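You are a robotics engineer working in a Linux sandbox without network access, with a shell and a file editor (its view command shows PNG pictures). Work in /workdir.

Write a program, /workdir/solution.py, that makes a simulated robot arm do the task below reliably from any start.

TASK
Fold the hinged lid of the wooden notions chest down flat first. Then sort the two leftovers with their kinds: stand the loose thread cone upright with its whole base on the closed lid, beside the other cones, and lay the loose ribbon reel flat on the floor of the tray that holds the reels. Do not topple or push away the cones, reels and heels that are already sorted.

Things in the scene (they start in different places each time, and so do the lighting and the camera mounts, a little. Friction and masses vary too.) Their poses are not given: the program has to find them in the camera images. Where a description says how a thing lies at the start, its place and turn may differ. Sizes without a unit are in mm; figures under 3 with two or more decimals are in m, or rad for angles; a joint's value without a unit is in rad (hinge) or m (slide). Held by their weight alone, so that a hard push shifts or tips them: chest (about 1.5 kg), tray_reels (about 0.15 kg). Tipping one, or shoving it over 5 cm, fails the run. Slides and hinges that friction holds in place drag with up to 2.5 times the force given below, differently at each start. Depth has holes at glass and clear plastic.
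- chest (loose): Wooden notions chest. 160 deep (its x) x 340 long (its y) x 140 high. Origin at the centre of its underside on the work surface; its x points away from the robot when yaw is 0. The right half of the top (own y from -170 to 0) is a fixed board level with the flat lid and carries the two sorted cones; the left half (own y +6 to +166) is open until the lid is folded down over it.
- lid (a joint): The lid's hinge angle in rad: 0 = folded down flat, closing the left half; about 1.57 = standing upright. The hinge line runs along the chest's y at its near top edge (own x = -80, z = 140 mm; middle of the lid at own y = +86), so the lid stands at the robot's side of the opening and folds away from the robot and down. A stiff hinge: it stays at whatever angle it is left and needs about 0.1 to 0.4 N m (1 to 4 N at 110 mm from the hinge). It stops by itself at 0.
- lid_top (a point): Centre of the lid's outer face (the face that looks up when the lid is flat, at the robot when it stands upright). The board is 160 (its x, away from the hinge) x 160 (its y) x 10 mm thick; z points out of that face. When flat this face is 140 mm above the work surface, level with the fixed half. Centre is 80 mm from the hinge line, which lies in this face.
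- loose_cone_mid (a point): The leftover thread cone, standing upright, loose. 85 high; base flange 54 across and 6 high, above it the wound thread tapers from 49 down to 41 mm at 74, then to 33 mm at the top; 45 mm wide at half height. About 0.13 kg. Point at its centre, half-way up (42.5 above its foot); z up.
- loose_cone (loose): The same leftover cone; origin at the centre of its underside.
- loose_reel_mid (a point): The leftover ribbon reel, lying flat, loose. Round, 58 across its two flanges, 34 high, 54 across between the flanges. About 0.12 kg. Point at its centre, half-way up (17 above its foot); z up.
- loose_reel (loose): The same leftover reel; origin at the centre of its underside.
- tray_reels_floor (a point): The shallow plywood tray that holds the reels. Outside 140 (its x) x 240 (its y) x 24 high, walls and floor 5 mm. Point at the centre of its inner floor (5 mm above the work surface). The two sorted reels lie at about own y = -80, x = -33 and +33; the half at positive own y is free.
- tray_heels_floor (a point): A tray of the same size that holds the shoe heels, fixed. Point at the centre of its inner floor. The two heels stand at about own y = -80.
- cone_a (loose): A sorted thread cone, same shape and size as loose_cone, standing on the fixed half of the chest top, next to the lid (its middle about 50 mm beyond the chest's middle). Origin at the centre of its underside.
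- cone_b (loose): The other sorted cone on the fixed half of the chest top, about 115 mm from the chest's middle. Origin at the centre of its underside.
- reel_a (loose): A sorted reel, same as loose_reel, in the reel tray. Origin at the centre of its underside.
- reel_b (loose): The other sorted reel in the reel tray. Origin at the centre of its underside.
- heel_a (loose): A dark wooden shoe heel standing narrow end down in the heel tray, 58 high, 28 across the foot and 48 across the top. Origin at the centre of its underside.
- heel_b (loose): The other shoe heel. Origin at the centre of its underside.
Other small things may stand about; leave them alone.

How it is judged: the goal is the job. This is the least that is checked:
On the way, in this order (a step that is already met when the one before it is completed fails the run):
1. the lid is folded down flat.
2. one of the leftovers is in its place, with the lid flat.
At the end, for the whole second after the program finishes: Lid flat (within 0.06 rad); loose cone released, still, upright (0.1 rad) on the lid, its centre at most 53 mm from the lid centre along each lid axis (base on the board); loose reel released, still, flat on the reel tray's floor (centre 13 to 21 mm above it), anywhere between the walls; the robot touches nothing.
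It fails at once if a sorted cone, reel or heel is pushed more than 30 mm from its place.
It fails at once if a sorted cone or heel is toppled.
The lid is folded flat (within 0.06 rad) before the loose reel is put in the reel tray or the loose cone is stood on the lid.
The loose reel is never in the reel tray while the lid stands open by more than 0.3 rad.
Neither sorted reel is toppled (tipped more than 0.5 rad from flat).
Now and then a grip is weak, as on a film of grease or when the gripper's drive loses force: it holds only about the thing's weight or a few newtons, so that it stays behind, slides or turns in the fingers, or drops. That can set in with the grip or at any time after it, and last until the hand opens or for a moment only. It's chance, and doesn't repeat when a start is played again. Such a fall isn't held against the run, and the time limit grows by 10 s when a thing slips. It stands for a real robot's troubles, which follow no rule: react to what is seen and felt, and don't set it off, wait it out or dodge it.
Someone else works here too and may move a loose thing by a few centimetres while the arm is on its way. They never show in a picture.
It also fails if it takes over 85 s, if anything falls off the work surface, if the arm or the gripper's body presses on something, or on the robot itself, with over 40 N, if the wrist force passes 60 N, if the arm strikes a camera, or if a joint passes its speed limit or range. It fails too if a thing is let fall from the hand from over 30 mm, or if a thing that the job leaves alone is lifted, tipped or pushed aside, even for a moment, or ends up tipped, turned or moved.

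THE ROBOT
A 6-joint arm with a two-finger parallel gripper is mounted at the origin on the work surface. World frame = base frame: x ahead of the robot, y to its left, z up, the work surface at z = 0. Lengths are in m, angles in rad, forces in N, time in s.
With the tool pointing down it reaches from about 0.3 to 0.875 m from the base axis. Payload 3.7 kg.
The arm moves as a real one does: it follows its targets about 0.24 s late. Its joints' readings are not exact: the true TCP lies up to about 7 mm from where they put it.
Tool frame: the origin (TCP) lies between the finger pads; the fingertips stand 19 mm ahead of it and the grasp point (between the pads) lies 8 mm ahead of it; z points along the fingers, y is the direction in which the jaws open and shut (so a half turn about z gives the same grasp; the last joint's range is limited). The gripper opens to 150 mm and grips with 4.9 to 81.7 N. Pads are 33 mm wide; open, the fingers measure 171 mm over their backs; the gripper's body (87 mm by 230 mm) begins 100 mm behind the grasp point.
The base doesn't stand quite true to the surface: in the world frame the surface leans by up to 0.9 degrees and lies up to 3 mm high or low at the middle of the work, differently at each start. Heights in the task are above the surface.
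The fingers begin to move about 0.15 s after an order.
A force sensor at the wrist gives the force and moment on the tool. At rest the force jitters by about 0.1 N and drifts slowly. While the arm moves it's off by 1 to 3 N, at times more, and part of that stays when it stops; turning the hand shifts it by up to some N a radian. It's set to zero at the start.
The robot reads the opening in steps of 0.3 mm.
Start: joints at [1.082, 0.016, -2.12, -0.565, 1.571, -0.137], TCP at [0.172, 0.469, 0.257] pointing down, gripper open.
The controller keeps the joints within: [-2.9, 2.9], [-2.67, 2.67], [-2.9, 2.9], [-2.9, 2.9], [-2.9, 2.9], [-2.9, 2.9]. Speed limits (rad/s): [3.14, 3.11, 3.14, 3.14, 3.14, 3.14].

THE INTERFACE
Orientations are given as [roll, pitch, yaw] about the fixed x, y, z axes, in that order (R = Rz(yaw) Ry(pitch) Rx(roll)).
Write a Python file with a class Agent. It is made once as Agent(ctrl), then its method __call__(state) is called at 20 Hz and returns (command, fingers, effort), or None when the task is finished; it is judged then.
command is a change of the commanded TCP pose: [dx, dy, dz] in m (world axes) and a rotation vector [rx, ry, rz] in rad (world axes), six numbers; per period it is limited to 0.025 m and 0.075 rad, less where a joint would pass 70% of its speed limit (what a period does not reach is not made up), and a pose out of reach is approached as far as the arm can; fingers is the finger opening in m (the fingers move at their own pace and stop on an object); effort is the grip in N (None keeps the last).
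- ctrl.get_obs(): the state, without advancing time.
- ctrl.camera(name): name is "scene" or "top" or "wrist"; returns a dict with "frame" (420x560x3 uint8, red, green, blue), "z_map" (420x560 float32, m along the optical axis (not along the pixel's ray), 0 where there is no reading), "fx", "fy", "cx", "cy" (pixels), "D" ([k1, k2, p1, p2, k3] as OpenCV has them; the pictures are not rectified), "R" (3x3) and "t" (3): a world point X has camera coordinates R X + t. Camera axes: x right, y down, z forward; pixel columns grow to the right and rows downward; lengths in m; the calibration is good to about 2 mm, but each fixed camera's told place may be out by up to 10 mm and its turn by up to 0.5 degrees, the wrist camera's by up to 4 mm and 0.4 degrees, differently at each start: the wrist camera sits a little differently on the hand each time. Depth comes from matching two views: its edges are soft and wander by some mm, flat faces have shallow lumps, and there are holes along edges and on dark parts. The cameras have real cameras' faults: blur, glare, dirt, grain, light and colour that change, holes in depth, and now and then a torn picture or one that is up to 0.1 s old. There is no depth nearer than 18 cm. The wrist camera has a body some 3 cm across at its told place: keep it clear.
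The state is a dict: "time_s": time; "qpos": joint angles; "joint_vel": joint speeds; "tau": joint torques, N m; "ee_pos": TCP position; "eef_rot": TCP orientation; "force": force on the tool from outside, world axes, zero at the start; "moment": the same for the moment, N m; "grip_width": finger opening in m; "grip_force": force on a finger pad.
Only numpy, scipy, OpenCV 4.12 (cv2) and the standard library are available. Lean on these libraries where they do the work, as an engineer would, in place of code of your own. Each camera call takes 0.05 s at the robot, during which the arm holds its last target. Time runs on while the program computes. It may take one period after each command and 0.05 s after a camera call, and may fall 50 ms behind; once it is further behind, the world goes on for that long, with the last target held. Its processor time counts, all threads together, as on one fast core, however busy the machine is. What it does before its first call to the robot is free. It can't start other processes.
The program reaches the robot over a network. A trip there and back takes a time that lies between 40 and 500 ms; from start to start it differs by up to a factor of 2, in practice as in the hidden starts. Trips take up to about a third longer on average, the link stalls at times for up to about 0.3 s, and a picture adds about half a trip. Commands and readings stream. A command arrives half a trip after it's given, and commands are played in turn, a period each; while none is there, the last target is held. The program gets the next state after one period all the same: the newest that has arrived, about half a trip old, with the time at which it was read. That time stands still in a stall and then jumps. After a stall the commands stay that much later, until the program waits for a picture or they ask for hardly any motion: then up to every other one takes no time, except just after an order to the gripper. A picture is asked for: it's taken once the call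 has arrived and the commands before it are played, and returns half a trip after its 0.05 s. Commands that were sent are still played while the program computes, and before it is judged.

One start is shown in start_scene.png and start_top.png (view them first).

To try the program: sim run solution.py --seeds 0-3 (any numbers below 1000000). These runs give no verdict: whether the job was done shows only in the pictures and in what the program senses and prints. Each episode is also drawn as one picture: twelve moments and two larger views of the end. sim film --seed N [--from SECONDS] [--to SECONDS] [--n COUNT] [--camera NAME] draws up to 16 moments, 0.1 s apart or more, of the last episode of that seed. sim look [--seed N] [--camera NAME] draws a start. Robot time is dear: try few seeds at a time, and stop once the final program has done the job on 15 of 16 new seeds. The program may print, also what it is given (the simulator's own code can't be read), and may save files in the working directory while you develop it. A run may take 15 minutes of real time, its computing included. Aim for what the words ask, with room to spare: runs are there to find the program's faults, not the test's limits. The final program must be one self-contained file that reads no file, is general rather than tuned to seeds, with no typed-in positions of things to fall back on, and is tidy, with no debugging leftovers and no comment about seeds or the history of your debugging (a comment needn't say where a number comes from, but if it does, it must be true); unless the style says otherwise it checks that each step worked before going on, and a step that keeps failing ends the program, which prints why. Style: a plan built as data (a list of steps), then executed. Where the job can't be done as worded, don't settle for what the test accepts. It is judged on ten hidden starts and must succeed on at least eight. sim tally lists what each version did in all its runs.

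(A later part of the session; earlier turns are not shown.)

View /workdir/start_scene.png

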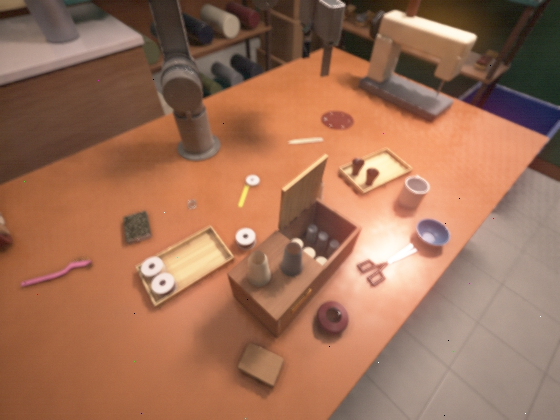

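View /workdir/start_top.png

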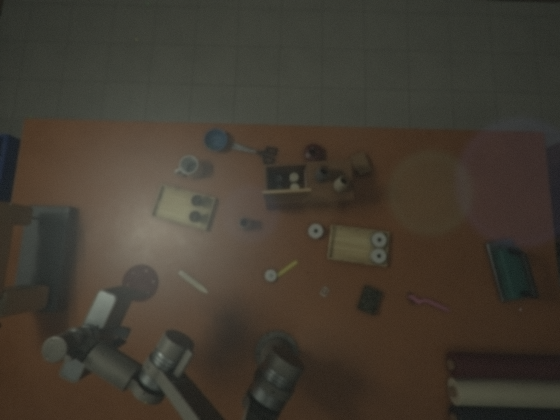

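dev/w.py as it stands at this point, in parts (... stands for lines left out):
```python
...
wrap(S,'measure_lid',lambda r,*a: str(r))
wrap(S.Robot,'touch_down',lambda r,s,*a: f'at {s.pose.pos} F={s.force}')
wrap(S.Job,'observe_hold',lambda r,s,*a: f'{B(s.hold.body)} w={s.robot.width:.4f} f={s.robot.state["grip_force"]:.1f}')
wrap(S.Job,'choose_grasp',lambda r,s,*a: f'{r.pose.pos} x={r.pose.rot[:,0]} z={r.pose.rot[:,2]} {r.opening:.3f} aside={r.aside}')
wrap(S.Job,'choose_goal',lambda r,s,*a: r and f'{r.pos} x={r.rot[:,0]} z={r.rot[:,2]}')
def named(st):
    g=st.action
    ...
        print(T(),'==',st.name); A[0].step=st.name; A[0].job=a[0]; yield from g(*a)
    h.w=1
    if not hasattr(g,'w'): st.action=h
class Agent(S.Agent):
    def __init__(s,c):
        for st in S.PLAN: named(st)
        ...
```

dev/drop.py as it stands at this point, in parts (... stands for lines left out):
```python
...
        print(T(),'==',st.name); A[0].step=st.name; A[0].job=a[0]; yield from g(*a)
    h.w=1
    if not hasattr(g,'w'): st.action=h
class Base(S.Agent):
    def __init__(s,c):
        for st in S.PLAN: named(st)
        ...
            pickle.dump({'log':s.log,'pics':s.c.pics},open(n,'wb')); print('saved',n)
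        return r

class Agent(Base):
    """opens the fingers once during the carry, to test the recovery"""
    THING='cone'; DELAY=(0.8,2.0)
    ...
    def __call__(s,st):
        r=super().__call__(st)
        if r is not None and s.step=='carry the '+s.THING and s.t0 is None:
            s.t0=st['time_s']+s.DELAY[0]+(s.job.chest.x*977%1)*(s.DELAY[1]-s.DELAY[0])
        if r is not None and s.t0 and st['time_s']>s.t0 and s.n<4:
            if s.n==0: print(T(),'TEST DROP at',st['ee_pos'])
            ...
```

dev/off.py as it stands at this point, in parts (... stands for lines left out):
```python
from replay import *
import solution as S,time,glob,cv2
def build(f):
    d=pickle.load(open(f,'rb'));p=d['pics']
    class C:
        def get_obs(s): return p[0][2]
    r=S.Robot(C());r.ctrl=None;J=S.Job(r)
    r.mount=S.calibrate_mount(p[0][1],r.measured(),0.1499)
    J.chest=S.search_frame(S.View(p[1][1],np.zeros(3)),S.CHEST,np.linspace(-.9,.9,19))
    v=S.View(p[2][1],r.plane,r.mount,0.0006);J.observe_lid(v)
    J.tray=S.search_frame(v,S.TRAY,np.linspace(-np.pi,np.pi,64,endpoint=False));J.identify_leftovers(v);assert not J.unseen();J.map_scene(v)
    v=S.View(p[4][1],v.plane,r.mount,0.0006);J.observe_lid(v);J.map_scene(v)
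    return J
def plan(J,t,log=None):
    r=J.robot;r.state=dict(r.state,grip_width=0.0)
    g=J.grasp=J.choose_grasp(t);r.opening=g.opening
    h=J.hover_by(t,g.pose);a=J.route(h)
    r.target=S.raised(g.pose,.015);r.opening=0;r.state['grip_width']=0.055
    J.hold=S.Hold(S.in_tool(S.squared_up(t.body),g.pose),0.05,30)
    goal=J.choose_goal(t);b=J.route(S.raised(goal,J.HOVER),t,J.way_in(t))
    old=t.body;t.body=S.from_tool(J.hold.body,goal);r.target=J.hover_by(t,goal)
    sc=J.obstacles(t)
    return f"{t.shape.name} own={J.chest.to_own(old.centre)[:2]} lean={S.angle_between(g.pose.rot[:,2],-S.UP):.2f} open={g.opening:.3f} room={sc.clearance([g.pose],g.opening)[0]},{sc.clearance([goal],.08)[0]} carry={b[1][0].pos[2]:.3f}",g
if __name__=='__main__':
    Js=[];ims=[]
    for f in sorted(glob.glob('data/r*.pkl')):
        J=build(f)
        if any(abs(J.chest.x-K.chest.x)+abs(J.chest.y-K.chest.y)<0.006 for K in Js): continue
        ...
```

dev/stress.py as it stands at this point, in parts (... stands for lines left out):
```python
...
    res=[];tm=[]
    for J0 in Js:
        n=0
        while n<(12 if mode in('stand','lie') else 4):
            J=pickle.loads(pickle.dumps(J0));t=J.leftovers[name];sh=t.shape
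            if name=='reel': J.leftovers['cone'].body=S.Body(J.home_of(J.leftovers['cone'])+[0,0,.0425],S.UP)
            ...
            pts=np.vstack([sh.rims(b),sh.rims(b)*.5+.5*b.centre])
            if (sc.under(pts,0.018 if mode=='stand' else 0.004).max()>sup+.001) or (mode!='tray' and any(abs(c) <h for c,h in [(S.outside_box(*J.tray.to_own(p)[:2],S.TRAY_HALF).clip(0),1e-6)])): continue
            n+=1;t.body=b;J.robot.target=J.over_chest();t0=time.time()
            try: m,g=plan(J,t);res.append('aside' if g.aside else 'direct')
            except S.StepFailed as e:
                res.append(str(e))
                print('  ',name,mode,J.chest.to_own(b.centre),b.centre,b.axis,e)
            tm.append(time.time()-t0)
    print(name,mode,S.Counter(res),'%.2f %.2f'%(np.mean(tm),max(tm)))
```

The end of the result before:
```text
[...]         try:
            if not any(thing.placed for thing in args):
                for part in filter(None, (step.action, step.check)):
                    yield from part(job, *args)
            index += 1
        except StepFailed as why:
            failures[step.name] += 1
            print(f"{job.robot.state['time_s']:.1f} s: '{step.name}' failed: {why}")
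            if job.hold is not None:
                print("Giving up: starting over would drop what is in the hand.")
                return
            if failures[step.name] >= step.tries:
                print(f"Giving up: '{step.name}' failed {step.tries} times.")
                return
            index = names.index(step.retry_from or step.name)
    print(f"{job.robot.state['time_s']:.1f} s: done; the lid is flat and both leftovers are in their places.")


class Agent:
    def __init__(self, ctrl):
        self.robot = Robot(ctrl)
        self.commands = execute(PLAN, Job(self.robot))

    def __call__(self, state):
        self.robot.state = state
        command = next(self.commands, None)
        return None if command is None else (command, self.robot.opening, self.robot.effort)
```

```bash
cd /workdir; cp solution.py dev/v4.py; python3 - <<'E'
s=open('solution.py').read()
def rep(a,b):
    global s
    assert s.count(a)==1,a
    s=s.replace(a,b)
def between(a,b,new):
    global s
    i=s.index(a);j=s.index(b,i)
    s=s[:i]+new+s[j:]
rep("GRIP = 30.0\nLIGHT_GRIP = 10.0\n","GRIP, LIGHT_GRIP = 22.0, 10.0\nEMPTY_WIDTH = 0.025     # fingers closed further than this hold neither leftover\n")
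rep('''LID_FLAT = 0.03
''','''LID_FLAT = 0.03

SURVEY_HEIGHT = 0.44
HOVER = 0.035           # the gap at which the hand, or what it holds, stops to look
CLEAR = 0.018           # the margin kept while travelling
TEST_LIFT = 0.015
MOST_LEAN = 1.25        # of the fingers, from straight down
''')
rep('''    def follow(self, path, speed, stop=None):
        """Runs along a path, easing in and out. Returns False if `stop` cut it short."""
''','''    def follow(self, path, speed, stop=None, max_force=np.inf):
        """Runs along a path, easing in and out. Returns False if `stop` or a bump cut it short."""
        start_force = self.force
''')
rep('''            if stop is not None and stop():
''','''            if np.linalg.norm(self.force - start_force) > max_force:
                yield from self.recoil()
                return False
            if stop is not None and stop():
''')
rep('''    def move(self, pose, speed, stop=None):
        return (yield from self.follow(path_through(self.pose, [pose.pos], pose.rot), speed, stop))
''','''    def move(self, pose, speed, stop=None, max_force=np.inf):
        return (yield from self.follow(path_through(self.pose, [pose.pos], pose.rot), speed, stop, max_force))

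    def recoil(self):
        """Takes the target back to just above where the arm is, so that it stops pressing."""
        gap = self.measured().pos + 0.0007 * UP - self.target.pos
        steps = int(np.linalg.norm(gap) / 0.015) + 1
        for _ in range(steps):
            yield from self.step_to(Pose(self.pose.pos + gap / steps, self.pose.rot))
''')
between("    def force_alarm","    def touch_down","")
rep('''                overshoot = max(self.measured().pos[2] - self.target.pos[2], 0.0)
                yield from self.step_to(raised(self.pose, overshoot + 0.0007))
''','''                yield from self.recoil()
''')
between("    def wait(self","    def follow","")
rep('''    def look(self):
        yield from self.settle()
''','''    def look(self):
        """A view from the wrist camera, taken with the arm and the fingers at rest."""
        yield from self.settle()
''')
i=s.index("# ------------------------------------------------------------------------------- the job")
s=s[:i]+'''# ----------------------------------------------------------------------------- the scene

@dataclass
class Leftover:
    shape: Shape
    body: Body = None       # where it was last seen
    placed: bool = False

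    @property
    def name(self):
        return self.shape.name


class Scene:
    """What has been seen of the things on the work surface."""

    def __init__(self):
        self.chest = self.tray = self.lid_angle = None
        self.leftovers = {shape.name: Leftover(shape) for shape in (CONE, REEL)}
        self.clutter = HeightMap()      # everything but the chest, the reel tray and the leftovers
        self.on_chest = self.in_tray = np.zeros((0, 3))     # points of the sorted things, in those frames

    def unseen(self):
        known = {"lid": self.lid_angle, TRAY.name: self.tray, **{n: t.body for n, t in self.leftovers.items()}}
        return [name for name, value in known.items() if value is None]

    def obstacles(self, without=None):
        """A height map of everything but one leftover."""
        heights = HeightMap(self.clutter.heights)
        heights.add_area(outside_box(*HeightMap.own_coordinates(self.chest), CHEST_HALF) < 0, CHEST_TOP)
        heights.add_points(self.chest.to_world(self.on_chest))
        if self.lid_angle > 0.1:
            ahead, above = LID_LENGTH * np.cos(self.lid_angle), LID_LENGTH * np.sin(self.lid_angle)
            lid = lattice(np.array([0.0, ahead]) - CHEST_HALF[0], [0.0, CHEST_HALF[1]], [CHEST_TOP + above])
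            heights.add_hull(self.chest.to_world(lid))
        out = outside_box(*HeightMap.own_coordinates(self.tray), TRAY_HALF)
        heights.add_area((out < 0) & (out > -TRAY_WALL), TRAY_TOP)
        heights.add_points(self.tray.to_world(self.in_tray))
        for thing in self.leftovers.values():
            if thing is not without:
                heights.add_hull(thing.shape.rims(thing.body))
        return heights

    def support_at(self, point):
        if outside_box(*self.chest.to_own(point)[:2], CHEST_HALF) < 0:
            return CHEST_TOP
        if outside_box(*self.tray.to_own(point)[:2], TRAY_HALF) < 0:
            return TRAY_FLOOR
        return 0.0

    def home_of(self, thing):
        """The spot for a leftover: on the lid toward the other cones, or amid the tray's free part."""
        if thing.shape is CONE:
            return self.chest.to_world([0.0, LID_MIDDLE - 0.012, CHEST_TOP])
        return self.tray.to_world([0.0, 0.032, TRAY_FLOOR])

    def is_home(self, thing):
        centre, axis = thing.body
        if thing.shape is CONE:
            x, y, h = self.chest.to_own(centre)
            return max(abs(x), abs(y - LID_MIDDLE)) < 0.042 and is_standing(thing.body) and h > CHEST_TOP
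        x, y, h = self.tray.to_own(centre)
        return (outside_box(x, y, TRAY_HALF) < -REEL.radius and angle_between(axis, UP) < 0.1
                and abs(h - TRAY_FLOOR - REEL.half_height) < 0.004)

    def summary(self):
        cone = self.chest.to_own(self.leftovers["cone"].body.centre) - (0.0, LID_MIDDLE, 0.0)
        reel = self.tray.to_own(self.leftovers["reel"].body.centre) - TRAY_FLOOR * UP
        return (f"lid at {self.lid_angle:.3f} rad; cone {1000 * np.hypot(*cone[:2]):.0f} mm from the lid's centre; "
                f"reel's centre {1000 * reel[2]:.0f} mm above the tray's floor")

    def observe_lid(self, view):
        """Notes the chest's place and the lid's angle. Returns whether the view shows them."""
        chest = track_frame(view, CHEST, self.chest)
        angle = None if chest is None else measure_lid(view, chest)
        if angle is not None:
            self.chest, self.lid_angle = chest, angle
        return angle is not None

    def observe_home(self, view, thing):
        """Notes where a leftover's chest or tray is now, if the view shows it."""
        if thing.shape is CONE:
            self.chest = track_frame(view, CHEST, self.chest) or self.chest
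        else:
            self.tray = track_frame(view, TRAY, self.tray) or self.tray

    def loose_clumps(self, points):
        """Clumps of the points that belong to neither the chest nor the reel tray."""
        points = points[points[:, 2] > 0.010]
        x, y, h = self.chest.to_own(points).T
        out = outside_box(x, y, CHEST_HALF)
        points = points[(out > 0.008) & ((h < CHEST_TOP - 0.01) | (out > 0.12))]
        return HeightMap.clumps(points[outside_box(*self.tray.to_own(points)[:, :2].T, TRAY_HALF) > 0.006])

    def discover(self, view):
        """Searches a wide view for whatever has not been seen yet."""
        if self.lid_angle is None:
            self.observe_lid(view)
        self.tray = self.tray or search_frame(view, TRAY, np.linspace(-np.pi, np.pi, 64, endpoint=False))

    def identify_leftovers(self, views):
        """Takes for each leftover the clump, standing on the work surface, that fits it best."""
        clumps = [(view, c) for view in views for c in self.loose_clumps(view.points) if view.shows_whole(c)]
        for thing in self.leftovers.values():
            best_score = SURE_FIT
            for view, clump in clumps:
                for guess in filter(is_standing, resting_guesses(thing.shape, clump, 0.0)):
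                    body, score = fit_body(view, thing.shape, clump, guess)
                    if score > best_score and abs(body.centre[2] - thing.shape.half_height) < 0.005:
                        thing.body, best_score = body, score

    def map_fixtures(self, view):
        """Adds what a view shows to the things that are to be left alone."""
        for clump in self.loose_clumps(view.firm):
            middle = np.median(clump[:, :2], axis=0)
            if all(np.linalg.norm(middle - t.body.centre[:2]) > 0.065 for t in self.leftovers.values()):
                self.clutter.add_points(clump)
        points = view.firm[view.firm[:, 2] > 0.03]
        own = self.tray.to_own(points)
        reels = own[(outside_box(own[:, 0], own[:, 1], TRAY_HALF) < 0) & (own[:, 2] < 0.05) & (own[:, 1] < 0)]
        self.in_tray = np.vstack([self.in_tray, reels])
        own = self.chest.to_own(points)
        cones = own[(outside_box(own[:, 0], own[:, 1], CHEST_HALF) < 0) & (own[:, 1] < -0.015)
                    & (own[:, 2] > CHEST_TOP + 0.03)]
        self.on_chest = np.vstack([self.on_chest, cones * (1, 1, 0) + (CHEST_TOP + 2 * CONE.half_height) * UP])

    def spot(self, view, thing, reach=0.18):
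        """Looks for a leftover near its last place, among the points that nothing known accounts for.

        Clumps are tried nearest first; in case it has merged with another, so is its last pose.
        """
        points = view.points[view.points[:, 2] > 0.012]
        points = points[np.linalg.norm(points[:, :2] - thing.body.centre[:2], axis=1) < reach]
        points = points[points[:, 2] > self.obstacles(thing).under(points, 0.008) + 0.008]
        clumps = HeightMap.clumps(points)
        clumps.sort(key=lambda c: np.linalg.norm(c.mean(0)[:2] - thing.body.centre[:2]))
        for clump in clumps[:6]:
            body, score = identify(view, thing.shape, clump, self.support_at(np.median(clump, axis=0)))
            if score > LEAST_FIT:
                thing.body = body
                return True
        points = points[thing.shape.distance(points, thing.body) < 0.02]
        if len(points) > 150:
            body, score = fit_body(view, thing.shape, points, thing.body)
            if score > SURE_FIT:
                thing.body = body
                return True
        return False

    def between_fingers(self, view, thing, expected):
        """A leftover as seen between the fingers, in the tool frame, or None."""
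        shape, guess = thing.shape, from_tool(expected, view.tool)
        points = view.points[np.linalg.norm(view.points - guess.centre, axis=1) < shape.half_height + 0.03]
        points = points[points[:, 2] > self.obstacles(thing).under(points, 0.008) + 0.012]
        if len(points) < 150:
            return None
        best, best_score = None, 0.4
        for swing in (0.0, 0.7, -0.7):
            axis = turn(view.tool.rot[:, 1], swing) @ guess.axis
            body, score = fit_body(view, shape, points, Body(guess.centre, axis))
            if score > best_score:
                best, best_score = in_tool(body, view.tool), score
            if score > SURE_FIT:
                break
        return best


# ------------------------------------------------------------- choosing poses and routes

@dataclass
class Grasp:
    pose: Pose
    opening: float
    aside: bool = False     # the thing cannot be set upright from this grasp, only laid down elsewhere


def tips_clear(pose, support):
    """The pose, raised if the fingertips would come too near to what is below."""
    lowest = pose.pos[2] + TIP * pose.rot[2, 2] - np.abs(pose.rot[2, :2]) @ (PAD_HALF, 0.045)
    return raised(pose, max(0.0, support + 0.005 - lowest))


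def hover_by(thing, pose):
    """The pose drawn back along the fingers until they are clear of a leftover."""
    nearest = ((thing.shape.rims(thing.body) - pose.pos) @ pose.rot[:, 2]).min()
    return backed_off(pose, max(0.0, TIP - nearest + HOVER))


def find_route(heights, start, goal, opening, load=None, via=()):
    """A clear way to a pose, no higher than need be, as a list of paths."""
    if load is None:
        direct = path_through(start, [goal.pos], goal.rot)
        if heights.clearance(direct, opening).min() >= CLEAR:
            return [direct]
    sag = 0.0 if load is None else 0.015    # a load may slide down a little unnoticed
    level = max(start.pos[2], goal.pos[2])
    for height in np.r_[np.arange(level, 0.5, 0.01), np.arange(level, goal.pos[2], -0.02)]:
        top = Pose(np.r_[start.pos[:2], height], start.rot)
        across = path_through(top, [np.r_[p[:2], height] for p in (*via, goal.pos)], goal.rot)
        if heights.clearance([raised(p, -sag) for p in across], opening, load).min() >= CLEAR:
            return [path_through(start, [top.pos], start.rot), across,
                    path_through(across[-1], [goal.pos], goal.rot)]
    raise StepFailed("there is no clear way for the arm")


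class Handling:
    """Chooses where to grip one leftover and where to let go of it, in the scene as it is now."""

    def __init__(self, scene, thing, start):
        self.scene, self.thing, self.shape, self.start = scene, thing, thing.shape, start
        self.heights = scene.obstacles(thing)

    def costs(self, poses, opening, start):
        """What each pose costs in joint travel, tightness and lean; infinite where it cannot be had."""
        ways_out = [raised(p, 0.08) for p in poses], [backed_off(p, 0.08) for p in poses]
        room = np.min([self.heights.clearance(some, opening) for some in (poses, *ways_out)], axis=0)
        travel = np.abs(joints_at(poses) - joints_at([start])).max(axis=1)
        lean = np.array([angle_between(p.rot[:, 2], -UP) for p in poses])
        tightness = np.interp(room, HeightMap.MARGINS, (4.0, 1.8, 0.5, 0.0))
        cost = travel + tightness + 2.0 * lean**2 + 0.7 * (lean > 0.1)
        return np.where((room > 0) & (lean < MOST_LEAN), cost, np.inf)

    def grasp_poses(self, body, endwise, shift):
        """Tool poses with level jaws that hold a body across its axis, or end to end."""
        if is_standing(body):
            yaws = self.scene.chest.yaw + np.radians(np.arange(0, 360, 15))
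            leans, bite = np.radians([0, -15, 15]), self.shape.bite
        else:
            yaws = np.arctan2(body.axis[1], body.axis[0]) + np.radians([90, 270] if endwise else [0, 180])
            leans, bite = np.radians(np.arange(-48, 49, 8)), 0.010
        rots = [pointing_down(yaw) @ turn([0, 1, 0], lean) for yaw in yaws for lean in leans]
        point, support = body.centre + shift * body.axis, self.scene.support_at(body.centre)
        return [tips_clear(backed_off(Pose(point, rot), TIP - bite), support) for rot in rots]

    def resting_poses(self, held, rots, spot):
        """Tool poses with the given turns in which a held body rests on a spot."""
        rims = self.shape.rims(held)
        places = [spot - np.r_[(rot @ held.centre)[:2], (rims @ rot[2]).min()] for rot in rots]
        return [tips_clear(Pose(pos, rot), spot[2]) for pos, rot in zip(places, rots)]

    def release_home(self, held, start):
        """The cheapest tool pose that stands a held body in its place, or None, and its cost."""
        top = held.axis if self.shape.taper or held.axis[2] < 0 else -held.axis
        if angle_between(top, -UP) > MOST_LEAN:
            return None, np.inf
        upright = shortest_turn(start.rot @ top, UP) @ start.rot
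        rots = [turn(UP, yaw) @ upright for yaw in np.radians(np.arange(0, 360, 15))]
        poses = self.resting_poses(held, rots, self.scene.home_of(self.thing))
        costs = self.costs(poses, 2 * self.shape.radius + 0.02, start)
        return poses[np.argmin(costs)] if np.isfinite(costs.min()) else None, costs.min()

    def release_aside(self, held, start):
        """A tool pose that lays a fallen body where it can be gripped and set upright, or None."""
        shape, now = self.shape, from_tool(held, start)
        spots = lattice(np.arange(0.40, 0.73, 0.04), np.arange(-0.4, 0.41, 0.04), [0.0])
        spots = spots[self.heights.under(spots, 0.08) == 0]
        # Flat parts of other things do not show in depth, so spots far from them all are best.
        drawbacks = (8.0 * np.linalg.norm(spots - now.centre * (1, 1, 0), axis=1)
                     + 1.5 * (self.scene.clutter.under(spots, 0.14) > 0))
        options = []
        for i in np.argsort(drawbacks)[:20]:
            headings = np.arctan2(spots[i, 1], spots[i, 0]) + np.radians([90, -90, 65, -65, 115, -115])
            rots = [turn(UP, h - np.arctan2(now.axis[1], now.axis[0])) @ start.rot for h in headings]
            options += [(pose, lying(shape, spots[i], h, shape.radius * (1 - shape.taper)), drawbacks[i])
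                        for pose, h in zip(self.resting_poses(held, rots, spots[i]), headings)]
        if not options:
            return None
        poses, bodies, drawbacks = zip(*options)
        costs = self.costs(poses, 2 * shape.half_height + 0.03, start) + drawbacks
        for i in np.argsort(costs)[:min(40, np.isfinite(costs).sum())]:
            grasp = self.best_grasp(bodies[i])
            if grasp is not None and self.heights.clearance([grasp.pose], grasp.opening)[0] > CLEAR:
                return poses[i]
        return None

    def best_grasp(self, body, aside=False, endwise=False, shift=0.0):
        """The cheapest grasp of a body, or None; unless `aside`, one that lets it be put in its place."""
        poses = self.grasp_poses(body, endwise, shift)
        span = 2 * (self.shape.half_height if endwise else self.shape.radius)
        openings = np.minimum(span + np.array([0.075, 0.044, 0.016]), FULL_OPENING)
        costs = np.array([self.costs(poses, opening, self.start) + narrowness
                          for opening, narrowness in zip(openings, (0.0, 0.3, 1.6))])
        best, best_cost, compared = None, np.inf, 0
        for i in np.argsort(costs.min(axis=0)):
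            cost = costs[:, i].min()
            if compared == 5 or not np.isfinite(cost):
                break
            if not aside:
                cost += self.release_home(in_tool(body, poses[i]), poses[i])[1]
            compared += np.isfinite(cost)
            if cost < best_cost:
                best, best_cost = Grasp(poses[i], openings[costs[:, i].argmin()], aside), cost
        return best

    def choose_grasp(self):
        body = squared_up(self.thing.body)
        grasp = self.best_grasp(body)
        if grasp is not None:
            return grasp
        if not is_standing(body):
            off_centre = 0.6 * self.shape.half_height
            for endwise, shift in ((False, 0.0), (True, 0.0), (False, off_centre), (False, -off_centre)):
                grasp = self.best_grasp(body, True, endwise, shift)
                if grasp is not None and self.release_aside(in_tool(body, grasp.pose), grasp.pose):
                    return grasp
        raise StepFailed(f"there is no room to grip the {self.shape.name}")

    def choose_release(self, held):
        """Where to let go of the held body: in its place, or aside if it is held too far from upright."""
        pose = self.release_home(held, self.start)[0] or self.release_aside(held, self.start)
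        if pose is None:
            raise StepFailed(f"there is no room to put the {self.shape.name} down")
        return pose


# ----------------------------------------------------------------------------- the steps

Hold = namedtuple("Hold", "body width squeeze")     # a leftover in the hand, in the tool frame


class Job:
    """The actions and checks that the plan's steps name."""

    def __init__(self, robot):
        self.robot, self.scene = robot, Scene()
        self.grasp = None       # the last grasp chosen for the leftover being sorted
        self.hold = None
        self.goal = None        # the tool pose at which it is to be let go

    def travel(self, goal):
        robot = self.robot
        for path in find_route(self.scene.obstacles(), robot.pose, goal, max(robot.width, robot.opening)):
            yield from robot.follow(path, TRAVEL_SPEED)

    def viewpoints(self):
        """Poses high before the chest, with the camera upright: the middle one, then to each side."""
        radius = max(0.33, self.scene.chest.x - 0.29)
        return [Pose(turn(UP, yaw) @ (radius, 0.0, SURVEY_HEIGHT),
                     turn(UP, yaw) @ turn([0, 1, 0], -0.2) @ pointing_down(0.0)) for yaw in (0.0, -0.5, 0.5)]

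    def over_chest(self):
        chest = self.scene.chest
        return Pose(chest.to_world([-0.09, 0.04, 0.35]), pointing_down(chest.yaw))

    # ---- surveying

    def calibrate(self):
        robot = self.robot
        yield from robot.set_fingers(FULL_OPENING, LIGHT_GRIP)
        robot.mount = calibrate_mount(robot.ctrl.camera("wrist"), robot.measured(), robot.width)

    def find_chest(self):
        yield from self.robot.settle()
        view = View(self.robot.ctrl.camera("top"), np.zeros(3))
        self.scene.chest = search_frame(view, CHEST, np.linspace(-0.9, 0.9, 19))
        if self.scene.chest is None:
            raise StepFailed("the top camera does not show the chest")

    def survey(self):
        """Looks from one viewpoint after another until everything has been seen."""
        robot, scene, views = self.robot, self.scene, []
        robot.opening = 0.0
        for pose in self.viewpoints():
            above = np.r_[robot.pose.pos[:2] * 0.75 + pose.pos[:2] * 0.25, SURVEY_HEIGHT]
            yield from robot.follow(path_through(robot.pose, [above, pose.pos], pose.rot), TRAVEL_SPEED)
            views.append((yield from robot.look()))
            scene.discover(views[-1])
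            if scene.tray is not None:
                scene.identify_leftovers(views)
            if not scene.unseen():
                for view in views:
                    scene.map_fixtures(view)
                return
        raise StepFailed("cannot see the " + " or the ".join(scene.unseen()))

    # ---- the lid

    def lid_push_pose(self, angle):
        """The closed fingers with their leading edge on the lid's outer face at a hinge angle.

        The edge starts far from the hinge, where the push is lightest, and slides toward it,
        so that friction presses the chest down rather than lifting it.
        """
        radius = np.interp(angle, [0.5, np.pi / 2], [0.118, 0.144])
        ahead, above = radius * np.cos(angle), radius * np.sin(min(angle, np.pi / 2))
        own = [ahead - CHEST_HALF[0] - PAD_HALF, LID_MIDDLE - 0.02, CHEST_TOP + above + TIP]
        return Pose(self.scene.chest.to_world(own), pointing_down(self.scene.chest.yaw))

    def fold_lid(self):
        """Comes down behind the lid, pushes it through its arc and feels for the stop."""
        robot, scene = self.robot, self.scene
        robot.opening = 0.0
        if scene.lid_angle > 0.8:
            over = self.lid_push_pose(scene.lid_angle + 0.35)
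            yield from self.travel(Pose(np.r_[over.pos[:2], CHEST_TOP + LID_LENGTH + TIP + 0.04], over.rot))
            if not scene.observe_lid((yield from robot.look())):
                raise StepFailed("cannot see the lid")
        arc = [self.lid_push_pose(angle) for angle in np.linspace(scene.lid_angle + 0.3, 0.06, 40)]
        yield from robot.move(raised(arc[0], max(0.0, robot.pose.pos[2] - arc[0].pos[2])), TRAVEL_SPEED)
        yield from robot.move(arc[0], CARRY_SPEED)
        if (yield from robot.follow(arc, PUSH_SPEED, max_force=25.0)):
            yield from robot.touch_down(0.013, 5.0)
        away = turn(UP, scene.chest.yaw) @ (-0.01, 0.0, 0.02)
        yield from robot.move(Pose(robot.pose.pos + away, robot.pose.rot), NEAR_SPEED)

    def see_lid_flat(self):
        view = yield from self.robot.look()
        if not self.scene.observe_lid(view):
            raise StepFailed("cannot see the lid")
        if self.scene.lid_angle > LID_FLAT:
            raise StepFailed(f"the lid is open by {self.scene.lid_angle:.2f} rad")
        return view

    def check_lid(self):
        yield from self.robot.move(self.over_chest(), TRAVEL_SPEED)
        self.scene.map_fixtures((yield from self.see_lid_flat()))

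    # ---- a leftover

    def search(self, thing):
        """Looks for a leftover from above where it last was, then from the viewpoints."""
        robot, last = self.robot, thing.body.centre[:2]
        radius = np.clip(np.linalg.norm(last) - 0.07, 0.36, 0.72)
        over = Pose(np.r_[unit(last) * radius, 0.34], pointing_down(np.arctan2(last[1], last[0])))
        robot.opening = 0.0
        for pose in [over, *self.viewpoints()]:
            yield from self.travel(pose)
            view = yield from robot.look()
            for each in self.scene.leftovers.values():
                self.scene.observe_home(view, each)
            if self.scene.spot(view, thing, reach=1.0):
                return
        raise StepFailed(f"cannot find the {thing.name}")

    def approach(self, thing):
        """Brings the open hand up to a leftover that is seen to stay where it is."""
        robot, scene = self.robot, self.scene
        if self.grasp is not None and not scene.spot((yield from robot.look()), thing):
            yield from self.search(thing)
        for _ in range(5):
            if scene.is_home(thing):
                thing.placed, self.grasp = True, None
                return
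            self.grasp, before = Handling(scene, thing, robot.pose).choose_grasp(), thing.body
            robot.opening = self.grasp.opening
            yield from self.travel(hover_by(thing, self.grasp.pose))
            if not scene.spot((yield from robot.look()), thing):
                yield from self.search(thing)
                continue
            shift, aligned = thing.body.centre - before.centre, thing.body.axis @ before.axis
            if np.linalg.norm(shift) < 0.010 and (aligned if thing.shape.taper else abs(aligned)) > 0.98:
                moved = Pose(self.grasp.pose.pos + shift, self.grasp.pose.rot)
                self.grasp.pose = tips_clear(moved, scene.support_at(thing.body.centre))
                return
        raise StepFailed(f"the {thing.name} does not stay still")

    def grip(self, thing):
        """Puts the open fingers around a leftover, sees that it is there, grips and lifts it a little."""
        robot, pose = self.robot, self.grasp.pose
        hover, expected = hover_by(thing, pose), in_tool(squared_up(thing.body), pose)
        yield from robot.set_fingers(self.grasp.opening, LIGHT_GRIP)
        yield from robot.move(hover, NEAR_SPEED)
        seen = None
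        if (yield from robot.move(pose, NEAR_SPEED, max_force=12.0)):
            seen = self.scene.between_fingers((yield from robot.look()), thing, expected)
        if seen is None or np.linalg.norm(seen.centre - expected.centre) > 0.009:
            yield from robot.move(hover, NEAR_SPEED)
            raise StepFailed(f"the {thing.name} is not between the fingers")
        yield from robot.set_fingers(0.0, GRIP)
        self.hold = Hold(Body(expected.centre * (1, 0, 1), expected.axis), robot.width, robot.squeeze)
        yield from robot.move(raised(pose, TEST_LIFT), NEAR_SPEED)

    def check_grip(self, thing):
        """Sees that the leftover came up with the hand; if not, sets it back and lets go."""
        robot, before = self.robot, self.hold.body
        if (yield from self.observe_hold(thing)):
            slid = robot.pose.rot @ (self.hold.body.centre - before.centre)
            if np.linalg.norm(slid) < 0.006 and robot.squeeze > 0.7 * GRIP:
                return
            gap = np.clip(TEST_LIFT + slid[2], 0.0, TEST_LIFT)
            yield from robot.move(raised(robot.pose, -max(0.0, gap - 0.004)), NEAR_SPEED / 2)
            yield from robot.touch_down(min(gap, 0.004), 4.0)
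        yield from self.let_go(thing, self.grasp.opening)
        raise StepFailed(f"the grip on the {thing.name} did not hold")

    def observe_hold(self, thing):
        """Notes how a leftover sits in the hand now. Returns the view, or None if it is gone."""
        robot, taper, (body, width, _) = self.robot, thing.shape.taper, self.hold
        view = yield from robot.look()
        if robot.width < EMPTY_WIDTH:
            return None
        if taper and robot.width < width - 0.0005:      # the fingers have slid up the taper
            body = Body(body.centre - min((width - robot.width) / taper, 0.04) * body.axis, body.axis)
        seen = self.scene.between_fingers(view, thing, body) or body
        axis = seen.axis if angle_between(seen.axis, body.axis) > 0.07 else body.axis
        self.hold = Hold(Body(seen.centre, axis), robot.width, robot.squeeze)
        thing.body = from_tool(self.hold.body, view.tool)
        return view

    def hold_changed(self):
        return abs(self.robot.width - self.hold.width) > 0.0008 or self.robot.squeeze < 0.6 * self.hold.squeeze

    def let_go(self, thing, opening):
        robot = self.robot
        yield from robot.set_fingers(opening, LIGHT_GRIP)
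        thing.body, self.hold = from_tool(self.hold.body, robot.pose), None
        yield from robot.move(hover_by(thing, robot.pose), CARRY_SPEED)

    def way_in(self, thing):
        """A cone bound for the lid comes in over the lid's own edge, well away from the sorted cones."""
        chest = self.scene.chest
        x, y, _ = chest.to_own(thing.body.centre)
        if self.goal.pos[2] > CHEST_TOP and x < -CHEST_HALF[0] and y < LID_MIDDLE - 0.04:
            return [chest.to_world([min(x, -CHEST_HALF[0] - 0.05), LID_MIDDLE - 0.02, 0.0])]
        return []

    def carry(self, thing):
        """Takes a leftover to just above its place, stopping to look whenever the hold changes."""
        robot = self.robot
        for _ in range(8):
            handling, now = Handling(self.scene, thing, robot.pose), robot.pose
            self.goal = handling.choose_release(self.hold.body)
            above = raised(self.goal, HOVER)
            if np.linalg.norm(above.pos - now.pos) < 0.02 and np.trace(above.rot.T @ now.rot) > 2.9:
                return
            load = thing.shape.rims(self.hold.body)
            for path in find_route(handling.heights, now, above, robot.width, load, self.way_in(thing)):
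                if not (yield from robot.follow(path, CARRY_SPEED, self.hold_changed)):
                    break
            view = yield from self.observe_hold(thing)
            if view is None:
                self.hold = None
                raise StepFailed(f"the {thing.name} dropped from the hand")
            self.scene.observe_home(view, thing)
        raise StepFailed(f"the {thing.name} keeps slipping")

    def set_down(self, thing):
        """Lowers a leftover until it is felt to touch, and lets go."""
        robot, goal = self.robot, self.goal
        yield from robot.move(raised(goal, robot.pose.pos[2] - goal.pos[2]), NEAR_SPEED)
        yield from robot.move(raised(goal, 0.005), NEAR_SPEED / 2, self.hold_changed, max_force=8.0)
        if robot.width > EMPTY_WIDTH:
            yield from robot.touch_down(robot.pose.pos[2] - goal.pos[2] + 0.008, 3.5)
        yield from self.let_go(thing, max(self.hold.width, 2 * thing.shape.radius) + 0.02)

    def check_placed(self, thing):
        for _ in range(2):
            view = yield from self.robot.look()
            self.scene.observe_home(view, thing)
            if self.scene.spot(view, thing):
                if not self.scene.is_home(thing):
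                    break
                thing.placed, self.grasp = True, None
                return
        raise StepFailed(f"the {thing.name} is not yet in its place")

    # ---- the end

    def stand_clear(self):
        self.robot.opening = 0.0
        yield from self.travel(self.over_chest())

    def check_chest(self):
        """Sees that the lid and the cone have stayed as they were left."""
        cone = self.scene.leftovers["cone"]
        view = yield from self.see_lid_flat()
        if not (self.scene.spot(view, cone) and self.scene.is_home(cone)):
            cone.placed = False
            yield from self.search(cone)
            raise StepFailed("the cone was not seen on the lid")


# ------------------------------------------------------------------------------ the plan

'''+s[s.index("@dataclass\nclass Step:"):]
rep('''    aside: bool = False     # the thing cannot be set upright from this grasp, only laid down elsewhere
''','')
rep("openings[costs[:, i].argmin()], aside)","openings[costs[:, i].argmin()])")
rep('''        """Searches a wide view for whatever has not been seen yet."""''','''        """Searches a wide view for the lid and the reel tray, unless they have been seen."""''')
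rep("Job.survey, Job.check_surveyed, tries=2","Job.survey, tries=2")
rep("job.leftovers[step.thing]","job.scene.leftovers[step.thing]")
rep('''done; the lid is flat and both leftovers are in their places.")''','''done: {job.scene.summary()}.")''')
rep('''        costs = self.costs(poses, 2 * shape.half_height + 0.03, start) + drawbacks''','''        costs = self.costs(poses, 2 * max(shape.half_height, shape.radius) + 0.025, start) + drawbacks''')
open('solution.py','w').write(s)

w=open('dev/w.py').read()
w=w.replace("S.Job,'choose_grasp'","S.Handling,'choose_grasp'").replace(" aside={r.aside}","").replace("S.Job,'choose_goal'","S.Handling,'choose_release'")
open('dev/w.py','w').write(w)
tail=open('dev/drop.py').read();tail=tail[tail.index("class Agent(Base)"):].replace("s.job.chest","s.job.scene.chest")
open('dev/drop.py','w').write(w.replace("class Agent(S.Agent)","class Base(S.Agent)")+tail)
o=open('dev/off.py').read()
i=o.index("def build");j=o.index("if __name__")
o=o[:i]+'''def build(f):
    d=pickle.load(open(f,'rb'));p=d['pics']
    class C:
        def get_obs(s): return p[0][2]
    r=S.Robot(C());r.ctrl=None;J=S.Job(r);sc=J.scene
    r.mount=S.calibrate_mount(p[0][1],r.measured(),0.1499)
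    sc.chest=S.search_frame(S.View(p[1][1],np.zeros(3)),S.CHEST,np.linspace(-.9,.9,19))
    v=S.View(p[2][1],r.plane,r.mount,0.0006);sc.discover(v);sc.identify_leftovers([v]);assert not sc.unseen();sc.map_fixtures(v)
    v=S.View(p[4][1],v.plane,r.mount,0.0006);sc.observe_lid(v);sc.map_fixtures(v)
    return J
def plan(J,t):
    r=J.robot;sc=J.scene
    g=S.Handling(sc,t,r.pose).choose_grasp()
    S.find_route(sc.obstacles(),r.pose,S.hover_by(t,g.pose),g.opening)
    now=S.raised(g.pose,.015);held=S.in_tool(S.squared_up(t.body),g.pose);H=S.Handling(sc,t,now)
    J.goal=H.choose_release(held);S.find_route(H.heights,now,S.raised(J.goal,S.HOVER),.055,t.shape.rims(held),J.way_in(t))
    return 'direct' if H.release_home(held,now)[0] else 'aside'
if __name__=='__main__':
    Js=[]
    for f in sorted(glob.glob('data/r*.pkl')):
        J=build(f)
        if not any(abs(J.scene.chest.x-K.scene.chest.x)+abs(J.scene.chest.y-K.scene.chest.y)<0.006 for K in Js): Js.append(J)
    print(len(Js));pickle.dump(Js,open('data/all.job','wb'))
'''
open('dev/off.py','w').write(o)
t=open('dev/stress.py').read()
for a in('leftovers','obstacles','chest','tray','home_of'): t=t.replace('J.'+a,'J.scene.'+a)
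t=t.replace("m,g=plan(J,t);res.append('aside' if g.aside else 'direct')","res.append(plan(J,t))").replace("print('  ',name","0 and print('  ',name").replace("12 if mode","6 if mode")
open('dev/stress.py','w').write(t)
E
awk 'length>120{print FILENAME":"NR": "length}' solution.py; wc -l solution.py; cd dev; python3 off.py && python3 stress.py; cd ..; sed -n '1,/^# -* the scene/p' solution.py | head -330
```

```text
1302 solution.py
11
cone stand Counter({'direct': 66}) 0.22 0.34
reel stand Counter({'direct': 66}) 0.24 0.32
cone lie Counter({'aside': 38, 'direct': 27, 'there is no room to grip the cone': 1}) 0.52 1.72
reel lie Counter({'direct': 43, 'aside': 21, 'there is no room to grip the reel': 2}) 0.44 2.40
cone lid Counter({'direct': 39, 'aside': 5}) 0.31 0.85
reel tray Counter({'direct': 26, 'aside': 10, 'there is no room to grip the reel': 8}) 0.33 0.81
"""Fold the chest's lid flat, stand the loose cone on it and lay the loose reel in its tray.

The job is the list PLAN at the end of the file; `execute` runs it. Everything that moves the
robot is a generator that yields one command per control period.

Positions are (x, y, h): world x and y, and the height h above the work surface as the wrist
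camera last saw it. Things are found in depth pictures only. Units are m, rad, N and s.
"""
from collections import Counter, namedtuple
from dataclasses import dataclass

import cv2
import numpy as np
from scipy import ndimage
from scipy.optimize import least_squares
from scipy.spatial.transform import Rotation

cv2.setNumThreads(1)

PERIOD = 0.05
UP = np.array([0.0, 0.0, 1.0])

# The robot, in the tool frame.
TIP = 0.019
PAD_HALF = 0.0165
FINGER_THICKNESS = 0.0105
BODY_HALF = (0.0435, 0.115)
BODY_FRONT = -0.092
FULL_OPENING = 0.150
GRIP, LIGHT_GRIP = 22.0, 10.0
EMPTY_WIDTH = 0.025     # fingers closed further than this hold neither leftover

# The arm's links, fitted to its joint and TCP readings.
SHOULDER_HEIGHT, SIDE_OFFSET = 0.2746, 0.0684
UPPER_ARM, FOREARM, WRIST_LINK, HAND_LINK = 0.4156, 0.3268, 0.2126, 0.2578
FLANGE_TO_TOOL = np.array([[0.0, -1.0, 0.0], [0.0, 0.0, -1.0], [1.0, 0.0, 0.0]])
WRIST_RADIUS = 0.07
JOINT_LOW = np.array([-2.8, -2.5, -2.86, -2.5, 0.4, -2.8])
JOINT_HIGH = np.array([2.8, 2.5, -0.3, 2.0, 2.74, 2.8])

# Peak speeds.
TRAVEL_SPEED, CARRY_SPEED, NEAR_SPEED, PUSH_SPEED, CREEP_SPEED = 0.42, 0.28, 0.14, 0.11, 0.007
TURN_SPEED, JOINT_SPEED = 1.3, 1.7

# The chest and the tray, in their own frames.
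CHEST_HALF, CHEST_TOP = (0.080, 0.170), 0.140
LID_MIDDLE, LID_LENGTH = 0.086, 0.160
TRAY_HALF, TRAY_TOP, TRAY_FLOOR, TRAY_WALL = (0.070, 0.120), 0.024, 0.005, 0.005
LID_FLAT = 0.03

SURVEY_HEIGHT = 0.44
HOVER = 0.035           # the gap at which the hand, or what it holds, stops to look
CLEAR = 0.018           # the margin kept while travelling
TEST_LIFT = 0.015
MOST_LEAN = 1.25        # of the fingers, from straight down

Pose = namedtuple("Pose", "pos rot")          # of the tool; rot is a 3x3 matrix
Body = namedtuple("Body", "centre axis")      # of a cone or a reel; the axis points to its top


class StepFailed(Exception):
    """A step, or its check, did not work."""


# ------------------------------------------------------------------------------ geometry

def unit(v):
    return v / np.linalg.norm(v)


def turn(axis, angle):
    return Rotation.from_rotvec(np.asarray(axis, float) * angle).as_matrix()


def angle_between(a, b):
    return float(np.arccos(np.clip(a @ b, -1.0, 1.0)))


def shortest_turn(a, b):
    """The smallest rotation that takes direction a to direction b."""
    return Rotation.align_vectors([b], [a])[0].as_matrix()


def pointing_down(yaw):
    return Rotation.from_euler("xyz", [np.pi, 0.0, yaw]).as_matrix()


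def raised(pose, dh):
    return Pose(pose.pos + dh * UP, pose.rot)


def backed_off(pose, distance):
    return Pose(pose.pos - distance * pose.rot[:, 2], pose.rot)


def in_tool(body, pose):
    return Body(pose.rot.T @ (body.centre - pose.pos), pose.rot.T @ body.axis)


def from_tool(body, pose):
    return Body(pose.pos + pose.rot @ body.centre, pose.rot @ body.axis)


def lattice(xs, ys, zs):
    return np.stack(np.meshgrid(xs, ys, zs), -1).reshape(-1, 3)


@dataclass
class Frame:
    """Place and turn of the chest or the tray on the work surface."""
    x: float
    y: float
    yaw: float

    def to_world(self, points):
        return np.asarray(points) @ turn(UP, self.yaw).T + (self.x, self.y, 0.0)

    def to_own(self, points):
        return (np.asarray(points) - (self.x, self.y, 0.0)) @ turn(UP, self.yaw)


def outside_box(x, y, half):
    """How far (x, y) lies outside a centred rectangle; negative inside."""
    return np.maximum(np.abs(x) - half[0], np.abs(y) - half[1])


# ---------------------------------------------------------------------------- kinematics

def tool_rotations(q):
    wrist = np.column_stack([q[:, 1] - q[:, 2] + q[:, 3], q[:, 4], -q[:, 5]])
    arm = Rotation.from_rotvec(np.outer(q[:, 0], UP)) * Rotation.from_euler("YZY", wrist)
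    return arm.as_matrix() @ FLANGE_TO_TOOL


def solve_joints(pos, rot):
    """Joint angles (elbow up) for n tool poses, and the places of the two wrist joints."""
    outer = pos - HAND_LINK * rot[:, :, 2]
    radius = np.maximum(np.hypot(outer[:, 0], outer[:, 1]), SIDE_OFFSET)
    q1 = np.arctan2(outer[:, 1], outer[:, 0]) - np.arcsin(SIDE_OFFSET / radius)
    base = Rotation.from_rotvec(np.outer(q1, UP))
    flange = base.inv() * Rotation.from_matrix(rot @ FLANGE_TO_TOOL.T)
    pitch, q5, roll = flange.as_euler("YZY").T
    inner = outer - WRIST_LINK * base.apply(np.column_stack([np.sin(pitch), 0 * q1, np.cos(pitch)]))
    ahead, _, above = (base.inv().apply(inner) - SHOULDER_HEIGHT * UP).T
    reach = (ahead**2 + above**2 - UPPER_ARM**2 - FOREARM**2) / (2 * UPPER_ARM * FOREARM)
    bend = np.arccos(np.clip(reach, -1.0, 1.0))
    q2 = np.arctan2(ahead, above) - np.arctan2(FOREARM * np.sin(bend), UPPER_ARM + FOREARM * np.cos(bend))
    return np.column_stack([q1, q2, -bend, pitch - q2 - bend, q5, -roll]), outer, inner


def stacked(poses):
    return np.array([p.pos for p in poses]), np.array([p.rot for p in poses])


def joints_at(poses):
    return solve_joints(*stacked(poses))[0]


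def path_through(start, corners, end_rot, count=40):
    """Evenly spaced poses along a polyline; the tool turns as its joints would turn it."""
    points = np.array([start.pos, *corners])
    along = np.cumsum(np.r_[0.0, np.linalg.norm(np.diff(points, axis=0), axis=1) + 1e-6])
    share = np.linspace(0.0, 1.0, count)
    pos = np.column_stack([np.interp(share * along[-1], along, c) for c in points.T])
    q = joints_at([start, Pose(points[-1], end_rot)])
    return [Pose(*p) for p in zip(pos, tool_rotations(q[0] + np.outer(share, q[1] - q[0])))]


# -------------------------------------------------------------------------------- seeing

class View:
    """One depth picture as points, levelled to the work surface that it shows."""

    def __init__(self, shot, plane, mount=None, opening=0.0):
        self.lens = np.array([[shot["fx"], 0, shot["cx"]], [0, shot["fy"], shot["cy"]], [0, 0, 1.0]])
        self.rot = np.asarray(shot["R"])
        self.origin = -self.rot.T @ shot["t"]
        rows, cols = shot["z_map"].shape
        maps = cv2.initUndistortRectifyMap(self.lens, np.asarray(shot["D"]), None, self.lens,
                                           (cols, rows), cv2.CV_32FC1)
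        depth = cv2.remap(shot["z_map"], *maps, cv2.INTER_NEAREST)
        if mount is not None:
            tool_rot = self.rot.T @ mount.rot.T
            tool_pos = self.origin - tool_rot @ mount.told
            self.origin = tool_pos + tool_rot @ mount.true
            depth[self._hand_mask(depth.shape, mount, opening)] = 0.0
        v, u = np.nonzero(depth > 0)
        z = depth[v, u]
        local = np.column_stack([(u - shot["cx"]) / shot["fx"] * z, (v - shot["cy"]) / shot["fy"] * z, z])
        self.points = self.origin + local @ self.rot
        self.plane = self._fit_surface(self.points[::37], plane)
        self.points[:, 2] -= self.points[:, :2] @ self.plane[:2] + self.plane[2]
        self.heights = np.full(depth.shape, np.nan, np.float32)
        self.heights[v, u] = self.points[:, 2]
        # Soft edges leave points floating between surfaces; the firm points are the others.
        square = np.ones((3, 3), np.uint8)
        spread = cv2.dilate(depth, square) - cv2.erode(np.where(depth > 0, depth, 9.0).astype(np.float32), square)
        self.firm = self.points[(spread[v, u] < 0.02) & (z > 0.25)]
        self.eye = self._levelled(self.origin)
        self.tool = None if mount is None else Pose(self._levelled(tool_pos), tool_rot)

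    def _levelled(self, point):
        return point - UP * (self.plane @ (*point[:2], 1.0))

    def _hand_mask(self, shape, mount, opening):
        mask = np.zeros(shape, np.uint8)
        pad = opening / 2
        parts = [lattice([-0.08, PAD_HALF], [-BODY_HALF[1], BODY_HALF[1]], [BODY_FRONT])]
        for side in (-1, 1):
            parts.append(np.vstack([
                lattice([-PAD_HALF, PAD_HALF], [side * pad, side * (pad + FINGER_THICKNESS)], [TIP]),
                lattice([-PAD_HALF, PAD_HALF], [side * pad, side * (pad + 0.018)], [BODY_FRONT])]))
        for corners in parts:
            pixels = (corners - mount.true) @ mount.rot @ self.lens.T
            cv2.fillConvexPoly(mask, cv2.convexHull(np.int32(pixels[:, :2] / pixels[:, 2:])), 1)
        return cv2.dilate(mask, np.ones((9, 9), np.uint8)) > 0

    @staticmethod
    def _fit_surface(points, plane):
        """The plane z = a x + b y + c, refined from a guess that it keeps where little is seen."""
        rows = np.column_stack([points[:, :2], np.ones(len(points))])
        for band in (0.03, 0.012, 0.006, 0.004, 0.003):
            gap = points[:, 2] - rows @ plane
            near = np.abs(gap) < band
            stiffness = np.diag([0.2, 0.2, 0.01])
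            plane = plane + np.linalg.solve(rows[near].T @ rows[near] + stiffness, rows[near].T @ gap[near])
        return plane

    def plan_view(self, picture, level, frame, half, cell):
        """The picture laid onto the horizontal plane at `level`, in a window about a frame."""
        size = 2 * np.round(np.asarray(half) / cell).astype(int) + 1
        columns = np.column_stack([turn(UP, frame.yaw)[:, :2] * cell,
                                   frame.to_world([*(-(size // 2) * cell), level])])
        columns[2] += self.plane[:2] @ columns[:2] + (0.0, 0.0, self.plane[2])
        columns[:, 2] -= self.origin
        return cv2.warpPerspective(picture, self.lens @ self.rot @ columns, tuple(map(int, size)),
                                   flags=cv2.INTER_LINEAR | cv2.WARP_INVERSE_MAP)

    def shows_whole(self, points):
        """Whether points keep clear of the picture's border."""
        pixels = (points - self.eye) @ self.rot.T @ self.lens.T
        pixels = pixels[:, :2] / pixels[:, 2:]
        return pixels.min() > 8 and np.all(pixels < np.array(self.heights.shape[::-1]) - 8)

    def level_near(self, spot, radius):
        """Measured height of the flat face that is expected around a spot."""
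        offset = self.points - spot
        near = (np.hypot(offset[:, 0], offset[:, 1]) < radius) & (np.abs(offset[:, 2]) < 0.008)
        return float(np.median(self.points[near, 2])) if near.sum() > 100 else float(spot[2])


Mount = namedtuple("Mount", "rot told true")  # of the wrist camera, in the tool frame


def calibrate_mount(shot, tool, opening):
    """Corrects the wrist camera's told place by where it sees the open finger pads."""
    view = View(shot, np.zeros(3))
    points = view.points + np.outer(view.points[:, :2] @ view.plane[:2] + view.plane[2], UP)
    points = (points - tool.pos) @ tool.rot
    points = points[(np.abs(points[:, 2]) < 0.01) & (np.abs(points[:, 0]) < 0.03)]
    pads = [points[np.abs(points[:, 1] - side * opening / 2) < 0.008] for side in (-1, 1)]
    if min(map(len, pads)) < 100:
        raise StepFailed("the wrist camera does not show the finger pads")
    error = np.mean([[np.percentile(p[:, 0], [3, 85]).mean(), np.median(p[:, 1]), 0.0] for p in pads], axis=0)
    told = tool.rot.T @ (view.origin - tool.pos)
    return Mount(tool.rot.T @ view.rot.T, told, told - np.clip(error, -0.006, 0.006))


# A layer weighs, at one level, where the pattern is solid (+) and where it is free (-).
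Layer = namedtuple("Layer", "level lowest highest weights")
Pattern = namedtuple("Pattern", "name half layers least_score")


def chest_weights(x, y):
    out = outside_box(x, y, CHEST_HALF)
    return np.select([out > 0.012, out > 0, out > -0.012, y < 0], [0.0, -1.0, 1.0, 0.15])


def tray_weights(x, y):
    out = outside_box(x, y, TRAY_HALF)
    return np.select([out > 0.014, out > 0.004, out > 0.001, out > -0.006, out > -0.009, out > -0.019],
                     [0.0, -0.4, 0.0, 1.0, 0.0, -0.4])


def sorted_reel_weights(x, y):
    return np.hypot(np.abs(x) - 0.033, y + 0.080) < 0.024


CHEST = Pattern("chest", (0.095, 0.185), [Layer(CHEST_TOP, 0.131, 0.152, chest_weights)], 0.25)
TRAY = Pattern("reel tray", (0.085, 0.135), [Layer(0.018, 0.011, 0.031, tray_weights),
                                             Layer(0.039, 0.032, 0.046, sorted_reel_weights)], 0.45)


def match_pattern(view, pattern, guess, reach, turns, cell):
    """The frame within reach of a guess at which a pattern fits best, and the score (at most 1).

    The score is the geometric mean over the layers, so each of them has to fit.
    """
    axes = [np.arange(-n, n + 1) * cell for n in np.round(np.array(pattern.half) / cell)]
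    templates = [layer.weights(*np.meshgrid(*axes)).astype(np.float32) for layer in pattern.layers]
    evidence = [((view.heights >= layer.lowest) & (view.heights <= layer.highest)).astype(np.float32)
                - (view.heights < layer.lowest) for layer in pattern.layers]
    half = [a[-1] + reach for a in axes]
    best, best_score = guess, -np.inf
    for extra in turns:
        window = Frame(guess.x, guess.y, guess.yaw + extra)
        fits = [cv2.matchTemplate(view.plan_view(e, layer.level, window, half, cell), t, cv2.TM_CCORR)
                / np.abs(t).sum() for layer, e, t in zip(pattern.layers, evidence, templates)]
        scores = np.prod(np.maximum(fits, 0.0), axis=0)
        _, score, _, at = cv2.minMaxLoc(scores)
        if score > best_score:
            shift = (np.array(at) - (np.array(scores.shape[::-1]) - 1) / 2) * cell
            best, best_score = Frame(*window.to_world([*shift, 0.0])[:2], window.yaw), score
    return best, best_score ** (1 / len(templates))


def track_frame(view, pattern, guess):
    """The pattern's frame near where it last was, or None."""
    frame, _ = match_pattern(view, pattern, guess, 0.06, np.linspace(-0.25, 0.25, 11), 0.004)
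    frame, score = match_pattern(view, pattern, frame, 0.008, np.linspace(-0.04, 0.04, 9), 0.002)
    return frame if score >= pattern.least_score else None


def search_frame(view, pattern, turns):
    """The pattern's frame anywhere within the arm's reach, or None."""
    frame, _ = match_pattern(view, pattern, Frame(0.5, 0.0, 0.0), 0.62, turns, 0.006)
    return track_frame(view, pattern, frame)


def measure_lid(view, chest):
```

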